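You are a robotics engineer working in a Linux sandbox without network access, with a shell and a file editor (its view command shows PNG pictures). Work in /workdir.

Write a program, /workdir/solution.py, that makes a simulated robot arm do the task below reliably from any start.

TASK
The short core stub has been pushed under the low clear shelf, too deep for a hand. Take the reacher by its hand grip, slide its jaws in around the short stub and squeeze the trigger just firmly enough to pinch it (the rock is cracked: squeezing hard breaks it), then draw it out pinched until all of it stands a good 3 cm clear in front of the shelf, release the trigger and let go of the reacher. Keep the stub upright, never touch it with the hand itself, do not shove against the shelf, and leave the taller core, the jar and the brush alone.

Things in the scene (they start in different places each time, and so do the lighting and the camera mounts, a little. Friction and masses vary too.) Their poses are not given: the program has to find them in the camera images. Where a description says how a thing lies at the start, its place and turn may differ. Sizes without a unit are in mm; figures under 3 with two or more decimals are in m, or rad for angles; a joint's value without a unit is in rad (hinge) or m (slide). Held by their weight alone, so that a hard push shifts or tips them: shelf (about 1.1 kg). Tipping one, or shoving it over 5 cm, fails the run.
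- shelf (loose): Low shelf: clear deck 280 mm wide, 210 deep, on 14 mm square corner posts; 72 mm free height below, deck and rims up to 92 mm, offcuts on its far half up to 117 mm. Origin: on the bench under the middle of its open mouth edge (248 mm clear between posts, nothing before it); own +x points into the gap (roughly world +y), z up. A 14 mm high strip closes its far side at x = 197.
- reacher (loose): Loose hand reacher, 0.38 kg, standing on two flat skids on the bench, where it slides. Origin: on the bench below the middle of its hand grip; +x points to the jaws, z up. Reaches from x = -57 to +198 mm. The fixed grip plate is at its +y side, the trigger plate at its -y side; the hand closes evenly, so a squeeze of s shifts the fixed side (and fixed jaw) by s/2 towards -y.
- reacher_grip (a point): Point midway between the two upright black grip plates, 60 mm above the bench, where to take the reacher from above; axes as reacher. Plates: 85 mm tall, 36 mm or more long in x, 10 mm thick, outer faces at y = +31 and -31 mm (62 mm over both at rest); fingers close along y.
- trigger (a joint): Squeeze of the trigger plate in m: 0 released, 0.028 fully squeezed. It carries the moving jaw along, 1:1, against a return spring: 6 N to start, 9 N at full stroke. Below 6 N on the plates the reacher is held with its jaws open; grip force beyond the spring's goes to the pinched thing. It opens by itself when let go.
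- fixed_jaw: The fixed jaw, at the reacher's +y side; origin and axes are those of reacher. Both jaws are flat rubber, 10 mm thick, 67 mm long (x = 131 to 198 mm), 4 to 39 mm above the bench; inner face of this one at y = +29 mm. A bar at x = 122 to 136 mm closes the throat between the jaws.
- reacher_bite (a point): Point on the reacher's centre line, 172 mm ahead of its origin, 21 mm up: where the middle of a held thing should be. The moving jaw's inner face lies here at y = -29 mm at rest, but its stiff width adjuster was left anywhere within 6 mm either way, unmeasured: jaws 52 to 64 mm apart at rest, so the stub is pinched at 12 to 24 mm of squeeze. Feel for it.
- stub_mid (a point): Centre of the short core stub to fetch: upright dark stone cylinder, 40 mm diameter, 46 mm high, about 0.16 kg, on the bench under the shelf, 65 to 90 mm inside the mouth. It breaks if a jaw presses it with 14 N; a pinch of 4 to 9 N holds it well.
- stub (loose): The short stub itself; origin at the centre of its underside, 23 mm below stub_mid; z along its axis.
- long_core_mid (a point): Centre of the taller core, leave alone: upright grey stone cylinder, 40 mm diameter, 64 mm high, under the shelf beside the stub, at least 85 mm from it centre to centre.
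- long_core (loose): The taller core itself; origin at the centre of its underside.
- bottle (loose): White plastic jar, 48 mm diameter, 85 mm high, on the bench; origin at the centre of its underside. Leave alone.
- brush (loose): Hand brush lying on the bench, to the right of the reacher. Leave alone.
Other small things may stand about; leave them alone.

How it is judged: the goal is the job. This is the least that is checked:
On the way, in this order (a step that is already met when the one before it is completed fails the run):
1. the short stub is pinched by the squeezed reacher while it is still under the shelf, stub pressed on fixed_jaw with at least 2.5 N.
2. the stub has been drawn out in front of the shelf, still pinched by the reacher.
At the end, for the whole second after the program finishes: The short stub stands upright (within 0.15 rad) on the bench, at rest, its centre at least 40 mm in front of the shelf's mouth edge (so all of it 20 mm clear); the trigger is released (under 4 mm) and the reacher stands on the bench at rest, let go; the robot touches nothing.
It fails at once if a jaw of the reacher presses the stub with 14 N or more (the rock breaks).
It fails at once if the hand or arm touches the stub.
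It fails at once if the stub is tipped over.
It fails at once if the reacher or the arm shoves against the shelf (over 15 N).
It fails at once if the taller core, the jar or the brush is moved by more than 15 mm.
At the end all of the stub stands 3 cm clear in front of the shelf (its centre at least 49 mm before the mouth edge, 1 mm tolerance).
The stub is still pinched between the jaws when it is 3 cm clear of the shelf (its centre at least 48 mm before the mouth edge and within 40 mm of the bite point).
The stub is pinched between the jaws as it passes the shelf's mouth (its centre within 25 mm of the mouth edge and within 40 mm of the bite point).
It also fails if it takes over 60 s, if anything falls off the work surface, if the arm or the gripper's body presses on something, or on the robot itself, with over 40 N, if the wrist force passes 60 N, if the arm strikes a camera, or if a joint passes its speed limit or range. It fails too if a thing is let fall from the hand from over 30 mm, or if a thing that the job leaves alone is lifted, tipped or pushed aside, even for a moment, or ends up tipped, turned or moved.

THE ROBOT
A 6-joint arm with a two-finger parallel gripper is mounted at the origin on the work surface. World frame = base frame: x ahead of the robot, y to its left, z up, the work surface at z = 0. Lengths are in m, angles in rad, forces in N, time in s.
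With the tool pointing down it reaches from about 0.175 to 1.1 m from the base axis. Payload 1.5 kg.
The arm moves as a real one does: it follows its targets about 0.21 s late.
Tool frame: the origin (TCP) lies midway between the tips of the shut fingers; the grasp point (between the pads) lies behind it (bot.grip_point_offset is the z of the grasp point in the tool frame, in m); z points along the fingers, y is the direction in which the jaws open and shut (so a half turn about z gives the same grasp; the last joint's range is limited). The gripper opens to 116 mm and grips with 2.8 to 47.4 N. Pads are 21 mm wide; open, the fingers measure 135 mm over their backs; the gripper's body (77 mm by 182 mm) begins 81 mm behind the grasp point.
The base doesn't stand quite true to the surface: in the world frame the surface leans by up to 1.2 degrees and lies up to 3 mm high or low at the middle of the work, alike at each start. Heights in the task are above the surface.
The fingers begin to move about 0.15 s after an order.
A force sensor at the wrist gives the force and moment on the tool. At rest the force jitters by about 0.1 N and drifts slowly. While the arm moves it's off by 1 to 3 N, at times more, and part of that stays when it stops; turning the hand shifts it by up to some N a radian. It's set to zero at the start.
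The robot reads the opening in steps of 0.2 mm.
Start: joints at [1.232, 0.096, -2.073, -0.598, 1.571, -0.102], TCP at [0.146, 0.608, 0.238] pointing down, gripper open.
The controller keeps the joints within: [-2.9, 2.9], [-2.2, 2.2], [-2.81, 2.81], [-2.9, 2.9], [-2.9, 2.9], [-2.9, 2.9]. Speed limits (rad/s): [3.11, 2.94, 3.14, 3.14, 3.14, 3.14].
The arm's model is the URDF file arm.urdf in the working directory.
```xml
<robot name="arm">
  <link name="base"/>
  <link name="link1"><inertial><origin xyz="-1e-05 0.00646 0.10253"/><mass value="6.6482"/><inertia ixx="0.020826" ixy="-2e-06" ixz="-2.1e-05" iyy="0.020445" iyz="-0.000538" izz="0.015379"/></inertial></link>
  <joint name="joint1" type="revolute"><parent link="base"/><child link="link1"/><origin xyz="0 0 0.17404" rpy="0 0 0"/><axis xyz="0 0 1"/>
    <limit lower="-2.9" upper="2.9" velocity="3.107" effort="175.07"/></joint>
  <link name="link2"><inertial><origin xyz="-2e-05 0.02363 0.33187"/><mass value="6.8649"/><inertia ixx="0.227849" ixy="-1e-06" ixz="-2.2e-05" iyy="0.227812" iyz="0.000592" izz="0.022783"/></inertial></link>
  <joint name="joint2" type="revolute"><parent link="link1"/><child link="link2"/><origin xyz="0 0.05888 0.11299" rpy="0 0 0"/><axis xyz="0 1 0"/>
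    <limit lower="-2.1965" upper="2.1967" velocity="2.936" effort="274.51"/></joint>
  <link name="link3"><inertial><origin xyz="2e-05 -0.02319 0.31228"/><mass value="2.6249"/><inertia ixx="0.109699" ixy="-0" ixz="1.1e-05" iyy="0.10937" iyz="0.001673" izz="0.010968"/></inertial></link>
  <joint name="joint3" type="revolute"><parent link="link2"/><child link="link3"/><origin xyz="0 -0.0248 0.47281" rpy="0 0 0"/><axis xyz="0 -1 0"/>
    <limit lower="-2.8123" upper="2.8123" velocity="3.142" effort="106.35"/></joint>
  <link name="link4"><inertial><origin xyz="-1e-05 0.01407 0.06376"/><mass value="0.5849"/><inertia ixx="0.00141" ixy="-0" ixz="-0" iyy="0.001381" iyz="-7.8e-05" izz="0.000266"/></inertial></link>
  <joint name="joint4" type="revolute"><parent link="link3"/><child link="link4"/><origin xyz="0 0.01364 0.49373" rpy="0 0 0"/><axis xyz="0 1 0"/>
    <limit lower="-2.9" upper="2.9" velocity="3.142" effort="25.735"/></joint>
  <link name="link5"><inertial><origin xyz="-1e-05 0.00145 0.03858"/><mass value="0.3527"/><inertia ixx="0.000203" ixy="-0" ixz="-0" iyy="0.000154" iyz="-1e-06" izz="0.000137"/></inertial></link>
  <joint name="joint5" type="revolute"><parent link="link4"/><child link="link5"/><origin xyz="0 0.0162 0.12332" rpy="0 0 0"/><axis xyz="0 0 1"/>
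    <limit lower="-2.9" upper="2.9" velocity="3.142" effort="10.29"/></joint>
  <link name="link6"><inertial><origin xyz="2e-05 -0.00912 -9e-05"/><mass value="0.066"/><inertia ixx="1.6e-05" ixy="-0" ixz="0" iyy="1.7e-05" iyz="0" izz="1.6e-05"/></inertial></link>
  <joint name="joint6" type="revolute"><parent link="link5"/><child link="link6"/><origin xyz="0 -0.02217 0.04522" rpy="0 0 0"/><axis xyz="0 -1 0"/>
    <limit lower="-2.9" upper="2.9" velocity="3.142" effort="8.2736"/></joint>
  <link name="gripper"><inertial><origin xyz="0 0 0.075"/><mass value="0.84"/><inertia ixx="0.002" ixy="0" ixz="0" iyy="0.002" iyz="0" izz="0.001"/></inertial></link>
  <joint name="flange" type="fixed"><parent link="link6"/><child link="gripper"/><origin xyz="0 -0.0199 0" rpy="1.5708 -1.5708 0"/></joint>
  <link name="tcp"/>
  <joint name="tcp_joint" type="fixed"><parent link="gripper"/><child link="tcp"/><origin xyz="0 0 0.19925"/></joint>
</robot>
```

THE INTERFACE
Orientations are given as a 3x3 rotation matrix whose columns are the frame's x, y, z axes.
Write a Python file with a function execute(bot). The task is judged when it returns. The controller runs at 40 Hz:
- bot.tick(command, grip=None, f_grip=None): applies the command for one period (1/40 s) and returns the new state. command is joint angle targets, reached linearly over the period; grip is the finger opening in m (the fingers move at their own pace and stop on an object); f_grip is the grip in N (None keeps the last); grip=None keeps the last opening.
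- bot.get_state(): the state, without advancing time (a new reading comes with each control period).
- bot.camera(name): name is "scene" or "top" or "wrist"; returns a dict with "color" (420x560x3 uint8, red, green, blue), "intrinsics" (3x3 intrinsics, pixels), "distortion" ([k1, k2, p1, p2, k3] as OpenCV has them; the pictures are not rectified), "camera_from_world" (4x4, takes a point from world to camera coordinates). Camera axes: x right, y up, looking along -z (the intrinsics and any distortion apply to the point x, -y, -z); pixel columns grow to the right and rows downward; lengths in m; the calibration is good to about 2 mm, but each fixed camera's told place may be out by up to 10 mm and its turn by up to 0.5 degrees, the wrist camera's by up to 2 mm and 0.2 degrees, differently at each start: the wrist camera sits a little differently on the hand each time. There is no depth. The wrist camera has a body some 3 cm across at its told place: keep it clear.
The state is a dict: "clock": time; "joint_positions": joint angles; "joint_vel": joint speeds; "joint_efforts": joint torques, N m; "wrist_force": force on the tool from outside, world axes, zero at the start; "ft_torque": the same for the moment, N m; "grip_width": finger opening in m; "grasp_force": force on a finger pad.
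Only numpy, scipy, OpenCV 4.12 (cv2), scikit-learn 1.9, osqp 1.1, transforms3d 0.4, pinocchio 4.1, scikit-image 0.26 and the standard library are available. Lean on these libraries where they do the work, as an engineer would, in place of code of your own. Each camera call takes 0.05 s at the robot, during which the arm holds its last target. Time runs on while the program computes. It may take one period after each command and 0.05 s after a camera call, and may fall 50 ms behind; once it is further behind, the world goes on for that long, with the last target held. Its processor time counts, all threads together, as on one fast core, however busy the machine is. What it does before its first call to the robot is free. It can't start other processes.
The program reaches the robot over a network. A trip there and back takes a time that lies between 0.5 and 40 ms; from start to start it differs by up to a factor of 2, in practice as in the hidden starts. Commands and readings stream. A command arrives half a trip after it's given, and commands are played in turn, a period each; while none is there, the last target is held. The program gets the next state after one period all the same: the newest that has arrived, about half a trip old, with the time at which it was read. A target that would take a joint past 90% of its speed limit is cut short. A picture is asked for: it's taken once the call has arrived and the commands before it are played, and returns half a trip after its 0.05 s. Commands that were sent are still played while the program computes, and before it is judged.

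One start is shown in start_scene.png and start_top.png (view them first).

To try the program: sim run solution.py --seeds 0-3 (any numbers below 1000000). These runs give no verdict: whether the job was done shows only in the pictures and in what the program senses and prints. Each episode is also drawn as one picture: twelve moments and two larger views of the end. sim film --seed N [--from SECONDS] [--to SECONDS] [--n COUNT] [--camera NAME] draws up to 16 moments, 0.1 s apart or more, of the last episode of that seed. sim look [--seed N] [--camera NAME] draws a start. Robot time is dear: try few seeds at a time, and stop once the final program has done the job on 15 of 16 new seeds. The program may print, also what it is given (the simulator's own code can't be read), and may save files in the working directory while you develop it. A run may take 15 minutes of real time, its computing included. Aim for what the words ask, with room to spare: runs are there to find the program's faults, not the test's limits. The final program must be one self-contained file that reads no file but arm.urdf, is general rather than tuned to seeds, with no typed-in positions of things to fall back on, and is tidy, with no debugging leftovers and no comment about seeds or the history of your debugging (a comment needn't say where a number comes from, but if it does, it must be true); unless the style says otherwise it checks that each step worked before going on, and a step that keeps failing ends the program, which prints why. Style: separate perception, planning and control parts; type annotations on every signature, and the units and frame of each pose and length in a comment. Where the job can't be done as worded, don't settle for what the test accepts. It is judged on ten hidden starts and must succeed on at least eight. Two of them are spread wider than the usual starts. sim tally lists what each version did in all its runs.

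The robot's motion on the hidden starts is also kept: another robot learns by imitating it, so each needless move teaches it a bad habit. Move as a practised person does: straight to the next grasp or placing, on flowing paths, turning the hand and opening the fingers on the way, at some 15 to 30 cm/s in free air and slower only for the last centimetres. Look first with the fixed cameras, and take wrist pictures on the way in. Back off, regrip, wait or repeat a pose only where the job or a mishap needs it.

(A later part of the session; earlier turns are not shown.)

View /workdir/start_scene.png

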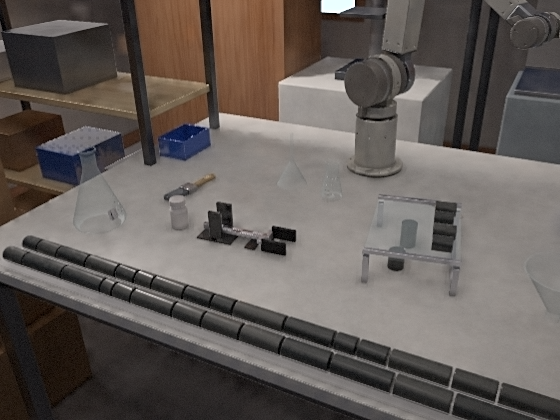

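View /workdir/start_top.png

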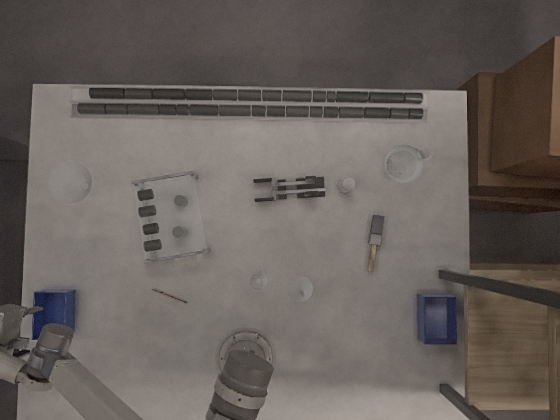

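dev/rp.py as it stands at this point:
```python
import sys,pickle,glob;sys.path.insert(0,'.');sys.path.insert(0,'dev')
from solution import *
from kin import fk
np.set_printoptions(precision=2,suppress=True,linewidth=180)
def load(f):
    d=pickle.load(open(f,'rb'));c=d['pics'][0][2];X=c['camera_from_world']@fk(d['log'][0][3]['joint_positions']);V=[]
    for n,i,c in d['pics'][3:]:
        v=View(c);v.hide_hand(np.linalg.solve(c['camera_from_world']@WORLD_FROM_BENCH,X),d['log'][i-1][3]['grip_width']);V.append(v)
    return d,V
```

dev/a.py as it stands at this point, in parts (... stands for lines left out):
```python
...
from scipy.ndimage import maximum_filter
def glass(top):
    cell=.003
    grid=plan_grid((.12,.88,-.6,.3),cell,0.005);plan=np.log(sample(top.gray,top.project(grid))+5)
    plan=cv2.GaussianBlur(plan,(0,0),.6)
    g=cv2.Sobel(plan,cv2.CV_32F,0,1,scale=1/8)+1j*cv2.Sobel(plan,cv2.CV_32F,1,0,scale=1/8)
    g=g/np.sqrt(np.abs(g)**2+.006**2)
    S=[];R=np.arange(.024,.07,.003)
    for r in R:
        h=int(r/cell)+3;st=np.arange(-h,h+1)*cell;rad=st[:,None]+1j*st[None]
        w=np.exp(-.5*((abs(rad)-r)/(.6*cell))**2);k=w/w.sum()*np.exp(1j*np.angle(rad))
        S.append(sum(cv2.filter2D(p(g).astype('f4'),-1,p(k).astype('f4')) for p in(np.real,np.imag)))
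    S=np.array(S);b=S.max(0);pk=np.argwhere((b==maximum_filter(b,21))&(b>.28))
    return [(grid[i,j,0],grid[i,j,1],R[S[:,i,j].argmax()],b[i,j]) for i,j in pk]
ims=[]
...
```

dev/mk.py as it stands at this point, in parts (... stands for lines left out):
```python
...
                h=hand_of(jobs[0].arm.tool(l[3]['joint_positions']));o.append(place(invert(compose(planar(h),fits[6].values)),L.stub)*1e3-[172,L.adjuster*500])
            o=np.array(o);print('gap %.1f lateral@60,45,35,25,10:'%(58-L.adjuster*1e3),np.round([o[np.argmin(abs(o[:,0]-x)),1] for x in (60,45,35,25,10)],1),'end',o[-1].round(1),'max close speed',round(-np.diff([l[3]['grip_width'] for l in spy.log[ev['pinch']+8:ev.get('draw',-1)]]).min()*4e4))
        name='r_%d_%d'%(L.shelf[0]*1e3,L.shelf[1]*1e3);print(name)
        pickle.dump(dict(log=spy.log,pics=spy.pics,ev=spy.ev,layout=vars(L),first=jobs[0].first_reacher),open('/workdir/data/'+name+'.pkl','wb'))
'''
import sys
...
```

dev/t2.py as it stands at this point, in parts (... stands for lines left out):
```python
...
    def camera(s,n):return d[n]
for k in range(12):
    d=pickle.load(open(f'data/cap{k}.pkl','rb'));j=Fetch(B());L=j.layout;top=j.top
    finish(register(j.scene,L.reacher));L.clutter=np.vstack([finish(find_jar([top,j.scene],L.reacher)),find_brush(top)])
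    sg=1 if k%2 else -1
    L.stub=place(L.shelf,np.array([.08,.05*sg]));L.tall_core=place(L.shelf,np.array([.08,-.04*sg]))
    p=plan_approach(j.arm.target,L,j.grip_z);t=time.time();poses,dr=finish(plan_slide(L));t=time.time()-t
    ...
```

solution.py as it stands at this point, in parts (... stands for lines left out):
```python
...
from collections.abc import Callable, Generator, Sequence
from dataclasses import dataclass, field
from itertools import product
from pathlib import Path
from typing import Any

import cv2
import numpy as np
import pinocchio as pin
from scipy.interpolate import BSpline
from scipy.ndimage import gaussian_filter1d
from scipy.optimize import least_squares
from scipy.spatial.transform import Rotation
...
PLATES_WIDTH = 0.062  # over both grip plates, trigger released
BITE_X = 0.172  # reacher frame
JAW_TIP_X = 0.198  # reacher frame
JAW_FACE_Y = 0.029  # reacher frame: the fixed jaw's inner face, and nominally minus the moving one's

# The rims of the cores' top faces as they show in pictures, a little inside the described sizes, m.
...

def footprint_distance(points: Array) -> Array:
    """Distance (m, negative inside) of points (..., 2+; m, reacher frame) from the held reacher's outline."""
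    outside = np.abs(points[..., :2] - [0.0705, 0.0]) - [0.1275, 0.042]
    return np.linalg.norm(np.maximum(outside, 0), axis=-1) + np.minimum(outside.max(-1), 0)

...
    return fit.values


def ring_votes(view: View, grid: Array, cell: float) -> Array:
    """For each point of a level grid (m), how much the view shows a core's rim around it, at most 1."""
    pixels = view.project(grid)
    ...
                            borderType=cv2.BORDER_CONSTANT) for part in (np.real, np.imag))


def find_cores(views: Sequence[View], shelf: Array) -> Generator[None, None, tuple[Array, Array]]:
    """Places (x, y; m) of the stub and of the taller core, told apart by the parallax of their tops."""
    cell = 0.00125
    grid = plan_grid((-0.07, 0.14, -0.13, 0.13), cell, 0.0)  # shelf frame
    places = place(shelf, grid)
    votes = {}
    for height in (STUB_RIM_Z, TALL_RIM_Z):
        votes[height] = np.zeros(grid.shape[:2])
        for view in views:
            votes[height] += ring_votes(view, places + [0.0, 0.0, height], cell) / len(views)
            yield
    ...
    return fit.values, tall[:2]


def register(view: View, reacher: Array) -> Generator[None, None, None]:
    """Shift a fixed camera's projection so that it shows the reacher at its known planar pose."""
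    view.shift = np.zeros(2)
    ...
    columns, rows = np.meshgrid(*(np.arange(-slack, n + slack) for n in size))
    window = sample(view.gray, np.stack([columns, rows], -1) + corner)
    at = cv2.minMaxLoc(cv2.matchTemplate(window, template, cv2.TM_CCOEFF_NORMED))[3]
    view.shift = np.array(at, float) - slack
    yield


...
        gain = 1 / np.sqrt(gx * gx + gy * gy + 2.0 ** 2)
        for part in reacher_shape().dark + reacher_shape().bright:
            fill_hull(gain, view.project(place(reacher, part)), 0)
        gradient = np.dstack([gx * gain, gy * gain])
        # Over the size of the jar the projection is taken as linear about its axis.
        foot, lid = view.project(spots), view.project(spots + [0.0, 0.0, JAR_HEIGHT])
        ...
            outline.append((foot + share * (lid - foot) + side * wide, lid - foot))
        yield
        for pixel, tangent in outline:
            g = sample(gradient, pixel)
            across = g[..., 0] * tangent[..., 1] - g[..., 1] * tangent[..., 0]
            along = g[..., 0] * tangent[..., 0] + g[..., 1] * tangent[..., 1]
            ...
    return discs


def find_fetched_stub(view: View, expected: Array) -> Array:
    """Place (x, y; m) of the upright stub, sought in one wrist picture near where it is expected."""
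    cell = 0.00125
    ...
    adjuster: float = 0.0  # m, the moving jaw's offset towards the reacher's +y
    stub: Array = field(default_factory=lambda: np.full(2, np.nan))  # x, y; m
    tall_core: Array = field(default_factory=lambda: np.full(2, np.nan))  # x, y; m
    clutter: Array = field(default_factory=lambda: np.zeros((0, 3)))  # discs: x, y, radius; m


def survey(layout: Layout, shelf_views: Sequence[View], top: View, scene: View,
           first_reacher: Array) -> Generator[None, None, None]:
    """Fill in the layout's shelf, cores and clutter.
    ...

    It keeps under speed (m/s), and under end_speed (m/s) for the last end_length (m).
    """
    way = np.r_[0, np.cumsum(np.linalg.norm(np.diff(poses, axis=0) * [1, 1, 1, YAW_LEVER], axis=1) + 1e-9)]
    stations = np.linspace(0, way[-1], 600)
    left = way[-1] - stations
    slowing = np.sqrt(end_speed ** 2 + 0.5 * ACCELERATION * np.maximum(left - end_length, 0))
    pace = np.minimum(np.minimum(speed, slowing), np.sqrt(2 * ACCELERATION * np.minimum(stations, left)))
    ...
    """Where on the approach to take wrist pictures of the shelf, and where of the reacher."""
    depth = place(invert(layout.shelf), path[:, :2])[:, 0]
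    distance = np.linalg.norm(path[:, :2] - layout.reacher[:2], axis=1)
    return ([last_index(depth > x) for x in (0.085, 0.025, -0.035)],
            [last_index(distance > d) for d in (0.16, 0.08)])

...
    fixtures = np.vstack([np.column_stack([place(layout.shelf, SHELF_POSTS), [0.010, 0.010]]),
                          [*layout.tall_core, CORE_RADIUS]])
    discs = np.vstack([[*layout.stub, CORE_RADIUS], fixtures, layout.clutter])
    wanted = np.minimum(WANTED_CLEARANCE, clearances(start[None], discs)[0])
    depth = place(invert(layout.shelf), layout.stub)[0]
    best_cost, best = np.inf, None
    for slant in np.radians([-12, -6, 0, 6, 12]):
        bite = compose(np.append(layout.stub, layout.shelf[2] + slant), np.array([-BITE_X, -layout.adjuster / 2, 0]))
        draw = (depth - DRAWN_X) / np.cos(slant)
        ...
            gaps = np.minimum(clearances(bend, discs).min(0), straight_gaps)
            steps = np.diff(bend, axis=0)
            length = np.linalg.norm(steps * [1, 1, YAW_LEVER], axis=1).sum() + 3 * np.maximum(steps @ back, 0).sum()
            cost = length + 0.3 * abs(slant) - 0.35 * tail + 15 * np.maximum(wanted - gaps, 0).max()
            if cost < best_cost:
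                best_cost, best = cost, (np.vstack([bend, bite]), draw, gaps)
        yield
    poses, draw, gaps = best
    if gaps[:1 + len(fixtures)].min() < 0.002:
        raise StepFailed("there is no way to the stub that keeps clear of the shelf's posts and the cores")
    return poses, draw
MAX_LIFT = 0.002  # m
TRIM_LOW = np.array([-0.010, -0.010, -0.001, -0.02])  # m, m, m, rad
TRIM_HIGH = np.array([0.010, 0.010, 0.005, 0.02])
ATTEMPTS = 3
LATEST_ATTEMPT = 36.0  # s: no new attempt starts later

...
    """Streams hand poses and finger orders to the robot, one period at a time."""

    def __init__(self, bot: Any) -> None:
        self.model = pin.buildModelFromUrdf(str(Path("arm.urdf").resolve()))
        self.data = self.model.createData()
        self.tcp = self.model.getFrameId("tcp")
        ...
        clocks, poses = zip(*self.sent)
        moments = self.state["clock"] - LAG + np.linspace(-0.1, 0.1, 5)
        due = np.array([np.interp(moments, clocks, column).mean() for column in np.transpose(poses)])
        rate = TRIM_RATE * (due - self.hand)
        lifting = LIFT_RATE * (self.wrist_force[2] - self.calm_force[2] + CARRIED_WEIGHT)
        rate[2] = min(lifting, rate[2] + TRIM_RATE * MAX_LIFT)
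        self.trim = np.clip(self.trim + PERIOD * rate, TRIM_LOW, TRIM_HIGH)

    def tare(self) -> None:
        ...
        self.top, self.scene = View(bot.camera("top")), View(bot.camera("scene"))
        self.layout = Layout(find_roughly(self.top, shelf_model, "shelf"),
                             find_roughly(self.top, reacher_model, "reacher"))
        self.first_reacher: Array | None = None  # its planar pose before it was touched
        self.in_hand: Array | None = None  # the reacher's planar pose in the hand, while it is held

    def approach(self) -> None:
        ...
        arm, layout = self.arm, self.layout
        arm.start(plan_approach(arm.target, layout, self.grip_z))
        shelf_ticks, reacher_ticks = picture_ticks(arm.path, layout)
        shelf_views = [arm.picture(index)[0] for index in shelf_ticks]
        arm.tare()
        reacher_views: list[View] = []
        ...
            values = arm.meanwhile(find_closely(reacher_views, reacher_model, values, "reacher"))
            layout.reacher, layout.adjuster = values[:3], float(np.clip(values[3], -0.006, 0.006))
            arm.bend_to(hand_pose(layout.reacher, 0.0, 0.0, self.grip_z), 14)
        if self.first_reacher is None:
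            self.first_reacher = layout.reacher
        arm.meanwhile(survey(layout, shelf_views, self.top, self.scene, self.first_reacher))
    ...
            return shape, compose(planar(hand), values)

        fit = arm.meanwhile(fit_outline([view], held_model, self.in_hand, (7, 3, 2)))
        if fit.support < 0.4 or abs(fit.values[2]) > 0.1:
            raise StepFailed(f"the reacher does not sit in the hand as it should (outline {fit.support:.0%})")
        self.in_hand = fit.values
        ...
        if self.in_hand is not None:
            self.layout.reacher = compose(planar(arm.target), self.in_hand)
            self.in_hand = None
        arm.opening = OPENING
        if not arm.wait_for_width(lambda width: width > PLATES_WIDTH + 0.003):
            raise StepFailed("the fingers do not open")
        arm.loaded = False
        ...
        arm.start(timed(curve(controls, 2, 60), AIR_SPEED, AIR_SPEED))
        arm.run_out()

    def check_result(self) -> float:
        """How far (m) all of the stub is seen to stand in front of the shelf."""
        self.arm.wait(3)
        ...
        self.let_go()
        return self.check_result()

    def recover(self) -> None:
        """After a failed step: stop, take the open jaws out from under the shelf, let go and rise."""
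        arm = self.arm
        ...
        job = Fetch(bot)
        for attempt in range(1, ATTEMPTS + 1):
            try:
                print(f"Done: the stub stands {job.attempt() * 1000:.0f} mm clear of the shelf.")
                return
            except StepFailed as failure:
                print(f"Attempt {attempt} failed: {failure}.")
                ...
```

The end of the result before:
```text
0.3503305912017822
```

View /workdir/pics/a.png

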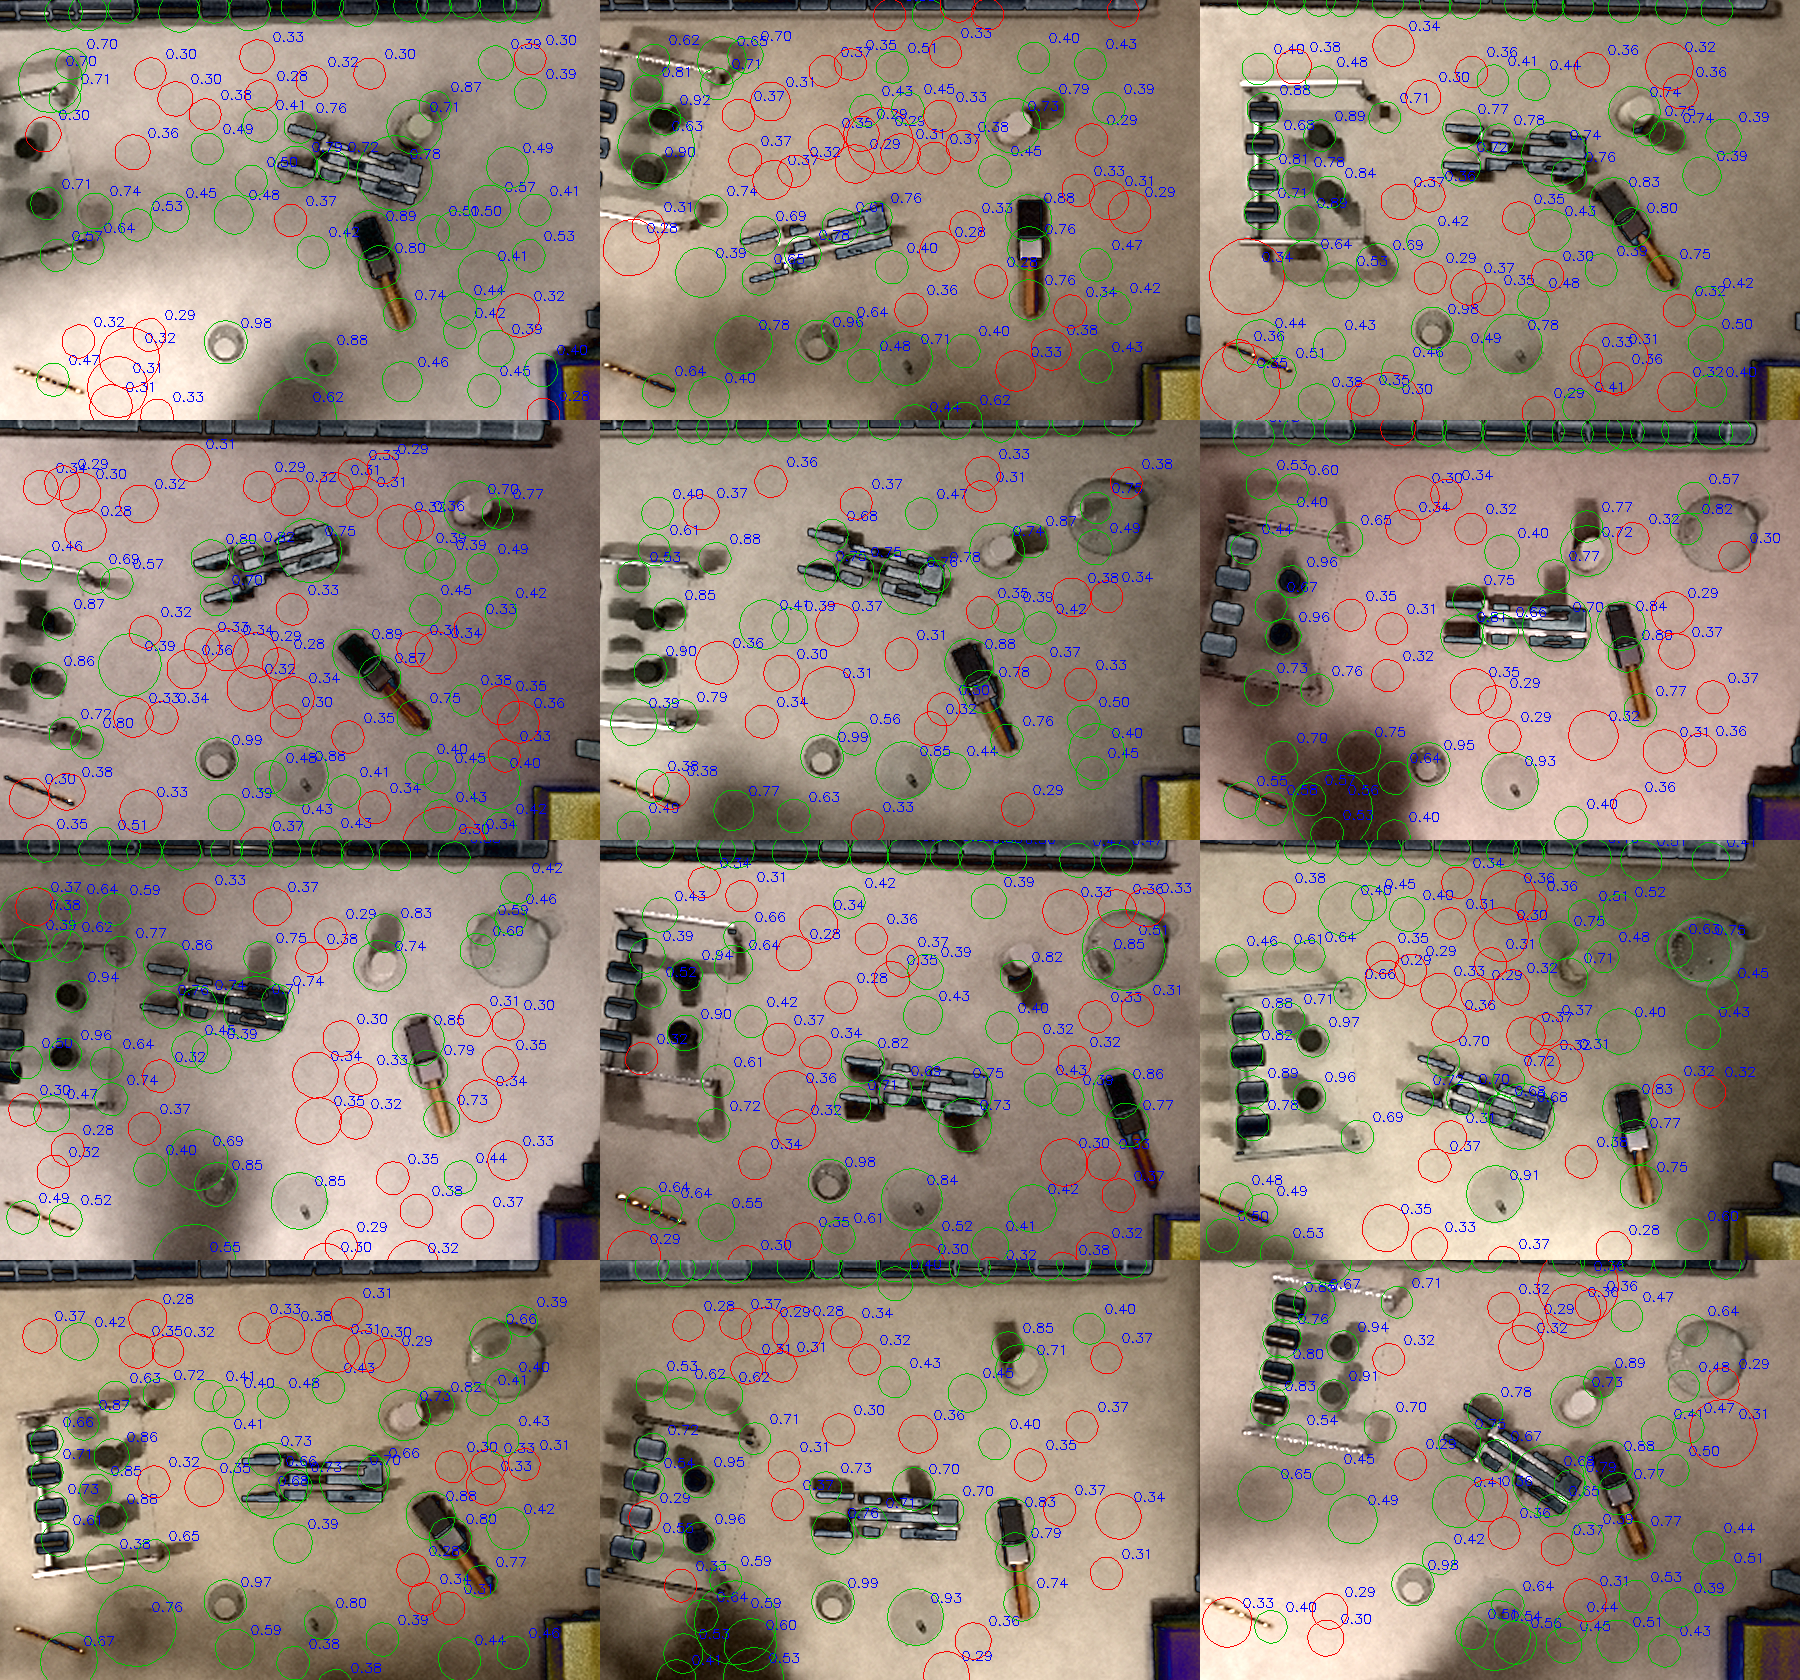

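```bash
cd /workdir; python3 - <<'E'
s=open('dev/a.py').read()
s=s.replace("cell=.003","cell=.0035").replace("(.12,.88,-.6,.3)","(.15,.85,-.5,.25)").replace("plan=cv2.GaussianBlur(plan,(0,0),.6)","plan=plan-cv2.GaussianBlur(plan,(0,0),2.5)").replace(".006**2",".008**2").replace("np.arange(.024,.07,.003)","np.arange(.024,.052,.003)").replace("b>.28","b>.33").replace("x[3]>.38","x[3]>.45").replace("maximum_filter(b,21)","maximum_filter(b,15)")
open('dev/a.py','w').write(s)
E
python3 dev/a.py
```

View /workdir/pics/a.png

```text
0.07071757316589355
```

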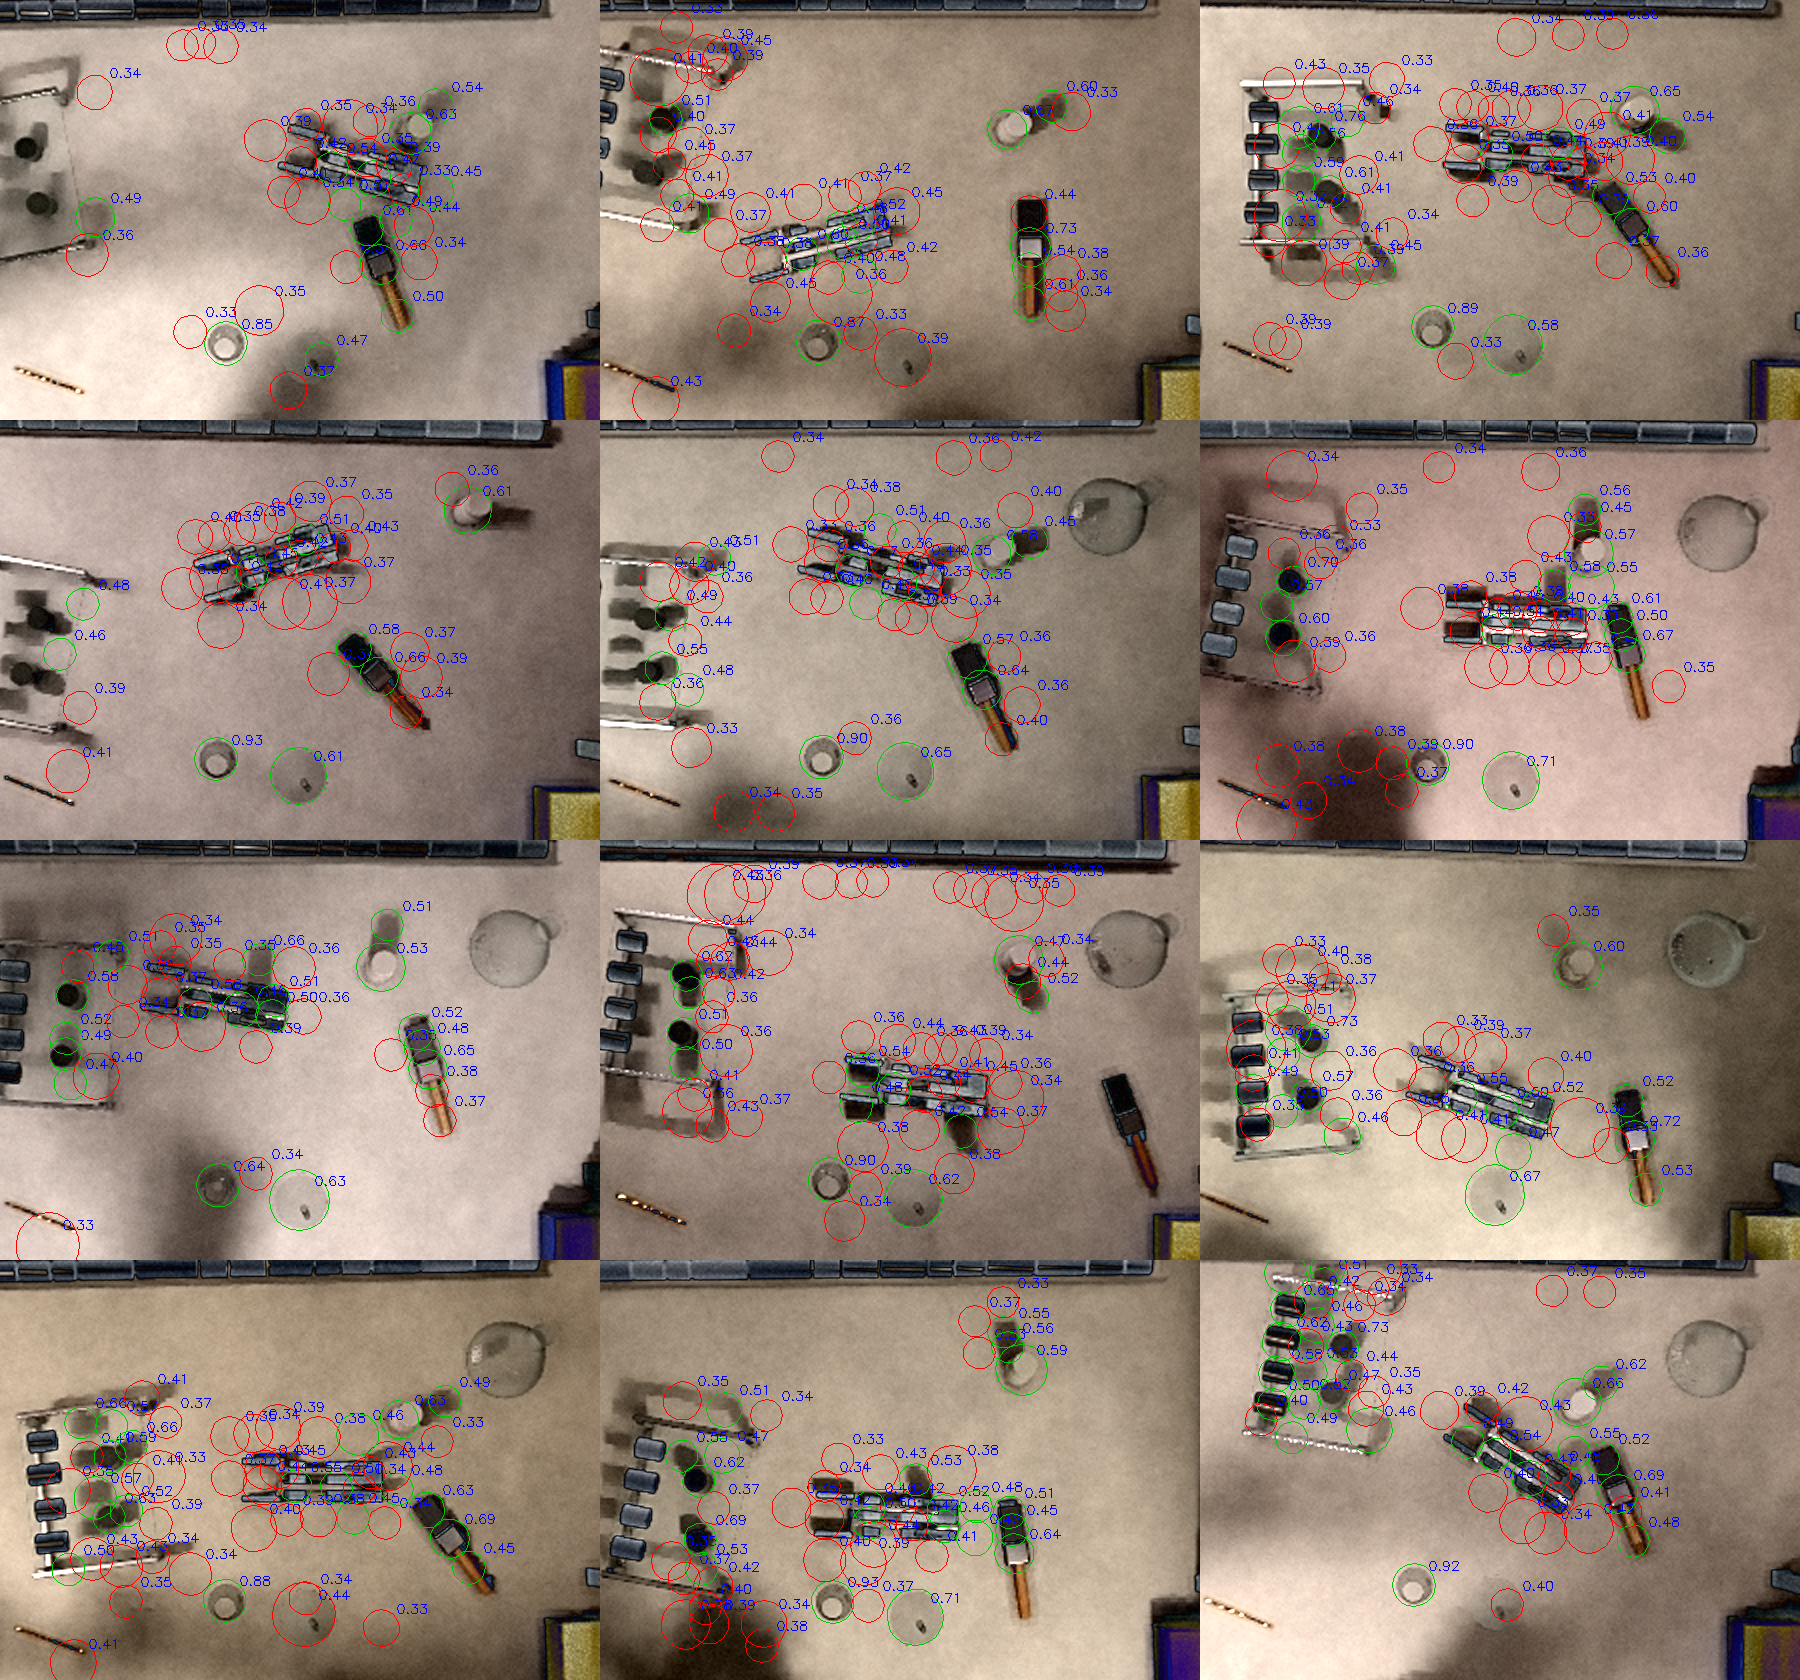

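```bash
cd /workdir; python3 - <<'E'
s=open('solution.py').read()
def rep(a,b,n=1):
    global s
    assert s.count(a)==n,(a,s.count(a))
    s=s.replace(a,b)
def between(a,b,new):
    global s
    i=s.index(a);j=s.index(b,i);s=s[:i]+new+s[j:]
rep("import gaussian_filter1d","import gaussian_filter1d, maximum_filter")
rep("from pathlib import Path\n","");rep('str(Path("arm.urdf").resolve())','"arm.urdf"')
between("def ring_votes","def find_cores",'''def gradient(plan: Array) -> Array:
    """Gradient of a plan view per cell, as x + iy."""
    return cv2.Sobel(plan, cv2.CV_32F, 0, 1, scale=1 / 8) + 1j * cv2.Sobel(plan, cv2.CV_32F, 1, 0, scale=1 / 8)


def ring_mean(vectors: Array, radius: float, order: int) -> Array:
    """Mean outward part of a complex field round each cell, at a radius in cells; order 2 for doubled angles."""
    steps = np.arange(-int(radius) - 3, int(radius) + 4)
    radial = steps[:, None] + 1j * steps[None, :]
    weight = np.exp(-0.5 * ((np.abs(radial) - radius) / 0.65) ** 2)
    kernel = weight / weight.sum() * np.exp(1j * order * np.angle(radial))
    return sum(cv2.filter2D(part(vectors).astype(np.float32), -1, part(kernel).astype(np.float32),
                            borderType=cv2.BORDER_CONSTANT) for part in (np.real, np.imag))


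def rim_votes(view: View, grid: Array, cell: float) -> Array:
    """For each point of a level grid (m), how much the view shows a core's rim around it, at most 1."""
    pixels = view.project(grid)
    slope = gradient(sample(view.gray, pixels))
    usable = cv2.erode(sample(view.usable, pixels), np.ones((3, 3), np.uint8))
    # Squaring doubles the angle, so that dark-to-bright and bright-to-dark edges count alike.
    return ring_mean(usable * slope ** 2 / (np.abs(slope) ** 2 + 2.0 ** 2), RIM_RADIUS / cell, 2)


''')
s=s.replace("ring_votes","rim_votes")
rep("(-0.07, 0.14, -0.13, 0.13)","(-0.11, 0.14, -0.13, 0.13)")
rep("def register(view: View, reacher: Array) -> Generator[None, None, None]:","def register(view: View, reacher: Array) -> None:")
rep("    view.shift = np.array(at, float) - slack\n    yield\n","    view.shift = np.array(at, float) - slack\n")
rep("        gradient = np.dstack([gx * gain, gy * gain])","        slope = np.dstack([gx * gain, gy * gain])");rep("sample(gradient, pixel)","sample(slope, pixel)")
rep("def find_fetched_stub",'''def find_glassware(top: View, shelf: Array, reacher: Array) -> Generator[None, None, Array]:
    """Round things on the open bench as discs (n, 3: x, y, radius; m), from their faint sharp rims."""
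    cell = 0.0035
    low, high = WORK_CENTRE - WORK_REACH, WORK_CENTRE + WORK_REACH
    grid = plan_grid((low[0] - 0.1, high[0], low[1], shelf[1] + 0.1), cell, 0.005)
    plan = np.log(sample(top.gray, top.project(grid)) + 5)
    slope = gradient(plan - cv2.GaussianBlur(plan, (0, 0), 2.5))  # without the soft shadows
    slope /= np.sqrt(np.abs(slope) ** 2 + 0.008 ** 2)
    radii = np.arange(0.024, 0.052, 0.003)
    scores = []
    for radius in radii:
        scores.append(ring_mean(slope, radius / cell, 1) * np.sqrt(radius / 0.027))  # a long rim is seldom chance
        yield
    score, radius = np.max(scores, 0), radii[np.argmax(scores, 0)]
    beside_reacher = footprint_distance(place(invert(reacher), grid)) < radius + 0.015
    at_shelf = np.all(np.abs(place(invert(shelf), grid)[..., :2] - [0.1, 0.0]) < [0.18, 0.2], -1)
    found = (score == maximum_filter(score, 15)) & (score > 0.56) & ~beside_reacher & ~at_shelf
    return np.column_stack([grid[found][:, :2], radius[found]])


def find_clutter(top: View, scene: View, shelf: Array, reacher: Array) -> Generator[None, None, Array]:
    """Things to keep off as discs (n, 3: x, y, radius; m); these and the planar poses as the top camera has them."""
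    register(scene, reacher)
    jar = yield from find_jar((top, scene), reacher)
    glassware = yield from find_glassware(top, shelf, reacher)
    yield
    return np.vstack([jar, glassware, find_brush(top)])


def find_fetched_stub''')
between("def survey(","# =====",'''    @property
    def stub_clearance(self) -> float:
        """How far (m) all of the stub stands in front of the shelf's mouth."""
        return float(-place(invert(self.shelf), self.stub)[0] - CORE_RADIUS)


''')
rep("discs: x, y, radius; m\n\n\n    @property","discs: x, y, radius; m\n\n    @property")
rep("    clutter: Array = field(default_factory=lambda: np.zeros((0, 3)))","    clutter: Array | None = None")
between("    left = way[-1] - stations","    times = ",'''    dense = np.column_stack([np.interp(stations, way, column) for column in poses.T])
    step = stations[1]
    heading = gaussian_filter1d(np.gradient(dense[:, :3], step, axis=0), 0.004 / max(step, 1e-4), axis=0)
    curvature = np.linalg.norm(np.gradient(heading, step, axis=0), axis=1)
    slowing = end_speed ** 2 + 0.5 * ACCELERATION * np.maximum(way[-1] - stations - end_length, 0)
    squared = np.minimum(np.minimum(speed ** 2, slowing), 2 * ACCELERATION / (curvature + 1e-9))
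    squared[[0, -1]] = 0
    gain = 2 * ACCELERATION * stations  # limits the change of the squared speed along the way
    squared = np.minimum.accumulate(squared - gain) + gain
    pace = np.sqrt(np.maximum(np.minimum.accumulate((squared + gain)[::-1])[::-1] - gain, 0))
''')
rep("axis=1) + 1e-9)]\n    stations","axis=1) + 1e-6)]\n    stations")
rep("last_index(depth > x) for","last_index(depth > min(x, depth.max() - 0.005)) for")
rep("    wanted = np.minimum(WANTED_CLEARANCE, clearances(start[None], discs)[0])","    start_gaps = clearances(start[None], discs)[0]\n    wanted = np.minimum(WANTED_CLEARANCE, start_gaps)")
rep("    if gaps[:1 + len(fixtures)].min() < 0.002:","    if np.any((gaps < np.minimum(0.002, start_gaps - 0.003))[:1 + len(fixtures)]):")
rep("[-12, -6, 0, 6, 12]","[-18, -12, -6, 0, 6, 12, 18]")
rep("15 * np.maximum(wanted - gaps, 0).max()","15 * np.linalg.norm(np.maximum(wanted - gaps, 0), 4)")
rep("""        rate = TRIM_RATE * (due - self.hand)
""","""        rate = TRIM_RATE * (due - self.hand)
        if np.allclose(due, self.target, rtol=0, atol=1e-5):
            rate[[0, 1, 3]] = 0  # at rest the joints stick, and more trim would only strain them
""")
rep("        self.first_reacher: Array | None = None  # its planar pose before it was touched\n","")
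rep("""        shelf_views = [arm""","""        rough_middle = place(layout.reacher, REACHER_MIDDLE)
        if layout.clutter is None:
            clutter = arm.meanwhile(find_clutter(self.top, self.scene, layout.shelf, layout.reacher))
        shelf_views = [arm""")
between("        if self.first_reacher is None","    def grasp",'''        if layout.clutter is None:
            # The top camera's error is much the same for the clutter as for the reacher.
            layout.clutter = clutter + np.append(place(layout.reacher, REACHER_MIDDLE) - rough_middle, 0.0)
        layout.shelf = arm.meanwhile(find_closely(shelf_views, shelf_model, layout.shelf, "shelf"))
        layout.stub, layout.tall_core = arm.meanwhile(find_cores(shelf_views, layout.shelf))

''')
rep("points[..., :2] - [0.0705, 0.0]) - [0.1275, 0.042]","points[..., :2] - REACHER_MIDDLE) - REACHER_HALF_SIZE")
rep("JAW_FACE_Y = 0.029","REACHER_MIDDLE = np.array([0.0705, 0.0])  # reacher frame: middle of its outline on the bench\nREACHER_HALF_SIZE = np.array([0.1275, 0.042])  # of that outline, with the fingers on the plates\nJAW_FACE_Y = 0.029")
between("    def check_result","    def recover",'''    def check_result(self) -> None:
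        """See that the stub stands upright and clear of the shelf."""
        layout = self.layout
        view, _ = self.arm.picture(0)
        layout.stub = find_fetched_stub(view, place(layout.reacher, np.array([BITE_X, 0.0])))
        if layout.stub_clearance < ENOUGH_CLEARANCE:
            raise StepFailed(f"the stub stands only {layout.stub_clearance * 1000:.0f} mm clear of the shelf")

    def attempt(self) -> None:
        """Do the job once."""
        self.approach()
        if self.layout.stub_clearance >= ENOUGH_CLEARANCE:  # an earlier attempt got it out after all
            self.let_go()
            return
        poses, draw = self.arm.meanwhile(plan_slide(self.layout))
        self.grasp()
        self.slide_in(poses)
        self.draw(draw, self.pinch())
        self.let_go()
        self.check_result()

''')
rep("ATTEMPTS = 3","ENOUGH_CLEARANCE = 0.033  # m between the fetched stub and the shelf\nATTEMPTS = 3")
rep('''                print(f"Done: the stub stands {job.attempt() * 1000:.0f} mm''','''                job.attempt()
                print(f"Done: the stub stands {job.layout.stub_clearance * 1000:.0f} mm''')
rep("if fit.support < 0.4 or abs(fit.values[2]) > 0.1:","if fit.support < 0.3 or abs(fit.values[2]) > 0.1:")
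rep("""        arm.opening = OPENING
        if not""","""        arm.start(arm.target[None])
        arm.opening = OPENING
        if not""")
open('solution.py','w').write(s)
s=open('dev/mk.py').read()
rep(",first=jobs[0].first_reacher","")
open('dev/mk.py','w').write(s)
s=open('dev/t2.py').read()
between("    finish(register","    sg=","    L.clutter=finish(find_clutter(top,j.scene,L.shelf,L.reacher))\n")
rep("sg=1 if k%2 else -1","sg=1 if k!=3 else -1")
open('dev/t2.py','w').write(s)
E
OMP_NUM_THREADS=1 python3 dev/t2.py
cat > dev/t3.py <<'E'
from rp import *
rng=np.random.default_rng(0);U=rng.uniform;res=[];n=0
while n<400:
    sh=np.array([U(.38,.68),U(0,.26),np.radians(U(68,112))]);r=np.array([U(.36,.7),U(-.36,-.08),np.radians(U(50,125))])
    tips=place(invert(sh),place(r,np.array([[.198,.04],[.198,-.04]])))
    if tips[:,0].max()>-.015: continue
    sg=rng.choice([-1,1]);a=U(.035,.065);L=Layout(sh,r,U(-.006,.006),place(sh,np.array([U(.065,.09),sg*a])),place(sh,np.array([U(.065,.09),sg*(a-U(.085,.11))])))
    jar=np.array([U(.56,.75),U(-.5,-.25),.024]);b=np.array([U(.42,.52),U(-.5,-.27)]);an=U(-.2,.8)
    L.clutter=np.vstack([jar,[.275,-.03,.028],[.25,-.17,.045]]+[[*(b-t*np.array([np.cos(an),np.sin(an)])),.026] for t in np.arange(0,.09,.02)])
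    if clearances(r[None],L.clutter).min()<.015: continue
    n+=1
    try: p,dr=finish(plan_slide(L))
    except StepFailed as e: print('FAIL',sh,r);continue
    full=np.vstack([p,np.linspace(p[-1],compose(p[-1],np.array([-dr,0,0])),10)])
    fx=np.vstack([np.c_[place(sh,SHELF_POSTS),[.01,.01]],[*L.tall_core,.02]])
    h=carrying(p,np.zeros(3),.05);T=timed(h,SLIDE_SPEED,ENTRY_SPEED,.07)
    res.append([clearances(full,L.clutter).min()*1e3,clearances(full,fx).min()*1e3,clearances(p[:-1],np.array([[*L.stub,.02]])).min()*1e3,np.degrees(p[-1,2]-sh[2]),len(T)/40,np.abs(np.diff(T[:,:2],2,axis=0)).max()*1600])
res=np.array(res);print(np.percentile(res,[0,1,5,50,95,100],axis=0))
E
OMP_NUM_THREADS=1 python3 dev/t3.py
```

View /workdir/pics/a.png

```text
0 225 ([90, 99, 108], [159, 173]) 15 0.086 0.7408385848237353 [1.23  0.465 2.266 1.014 1.587 1.888] 0.01893718759046966
1 203 ([102, 111, 120], [134, 149]) 15 0.085 0.855301685112293 [1.23  0.244 2.5   1.166 1.587 2.175] 0.09311630217470196
2 209 ([105, 113, 122], [143, 157]) 15 0.078 0.6935968697191264 [1.23  0.465 2.362 1.013 1.587 2.039] 0.024411100532436846
3 204 ([82, 91, 101], [138, 152]) 15 0.062 0.7994210374757404 [1.23  0.521 2.399 0.966 1.587 2.265] 0.0894937612812557
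4 201 ([84, 93, 102], [133, 148]) 16 0.085 0.6191378439108419 [1.23  0.43  2.431 1.039 1.587 1.726] 0.045666634759381694
5 209 ([96, 105, 114], [142, 157]) 15 0.083 0.6497672357348172 [1.23  0.378 2.388 1.08  1.587 2.107] 0.031761565366215605
6 190 ([96, 105, 114], [122, 136]) 16 0.063 0.6296289422283463 [1.23  0.4   2.327 1.06  1.587 1.708] 0.01800718522735649
7 214 ([98, 107, 116], [147, 161]) 23 0.078 0.5803294572881823 [1.23  0.285 2.447 1.145 1.587 2.135] 0.10359989938618555
8 198 ([99, 108, 117], [130, 145]) 13 0.073 0.8118335354583106 [1.23  0.291 2.542 1.182 1.587 1.925] 0.06467724645837086
9 205 ([98, 107, 116], [139, 153]) 16 0.061 0.7661236765835389 [1.23  0.356 2.444 1.096 1.587 2.142] 0.045539851050409766
10 192 ([88, 97, 106], [125, 139]) 15 0.058 0.8171018297117882 [1.23  0.345 2.603 1.182 1.587 2.136] 0.024968536400598103
11 223 ([117, 126, 135], [155, 170]) 15 0.063 0.5570715036363527 [1.23  0.327 2.372 1.117 1.587 1.646] 0.022197941750759825
FAIL [0.45 0.01 1.26] [ 0.66 -0.31  1.41]
[[  0.49   4.53  39.   -12.     1.95   0.41]
 [ 11.96  15.55  39.   -12.     2.15   0.42]
 [ 19.19  20.22  39.    -6.     2.35   0.44]
 [ 62.58  26.67  39.     0.     3.12   0.54]
 [163.92  38.57  39.     6.     4.08   0.7 ]
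 [214.41  47.25  39.    18.     4.58   1.06]]
```

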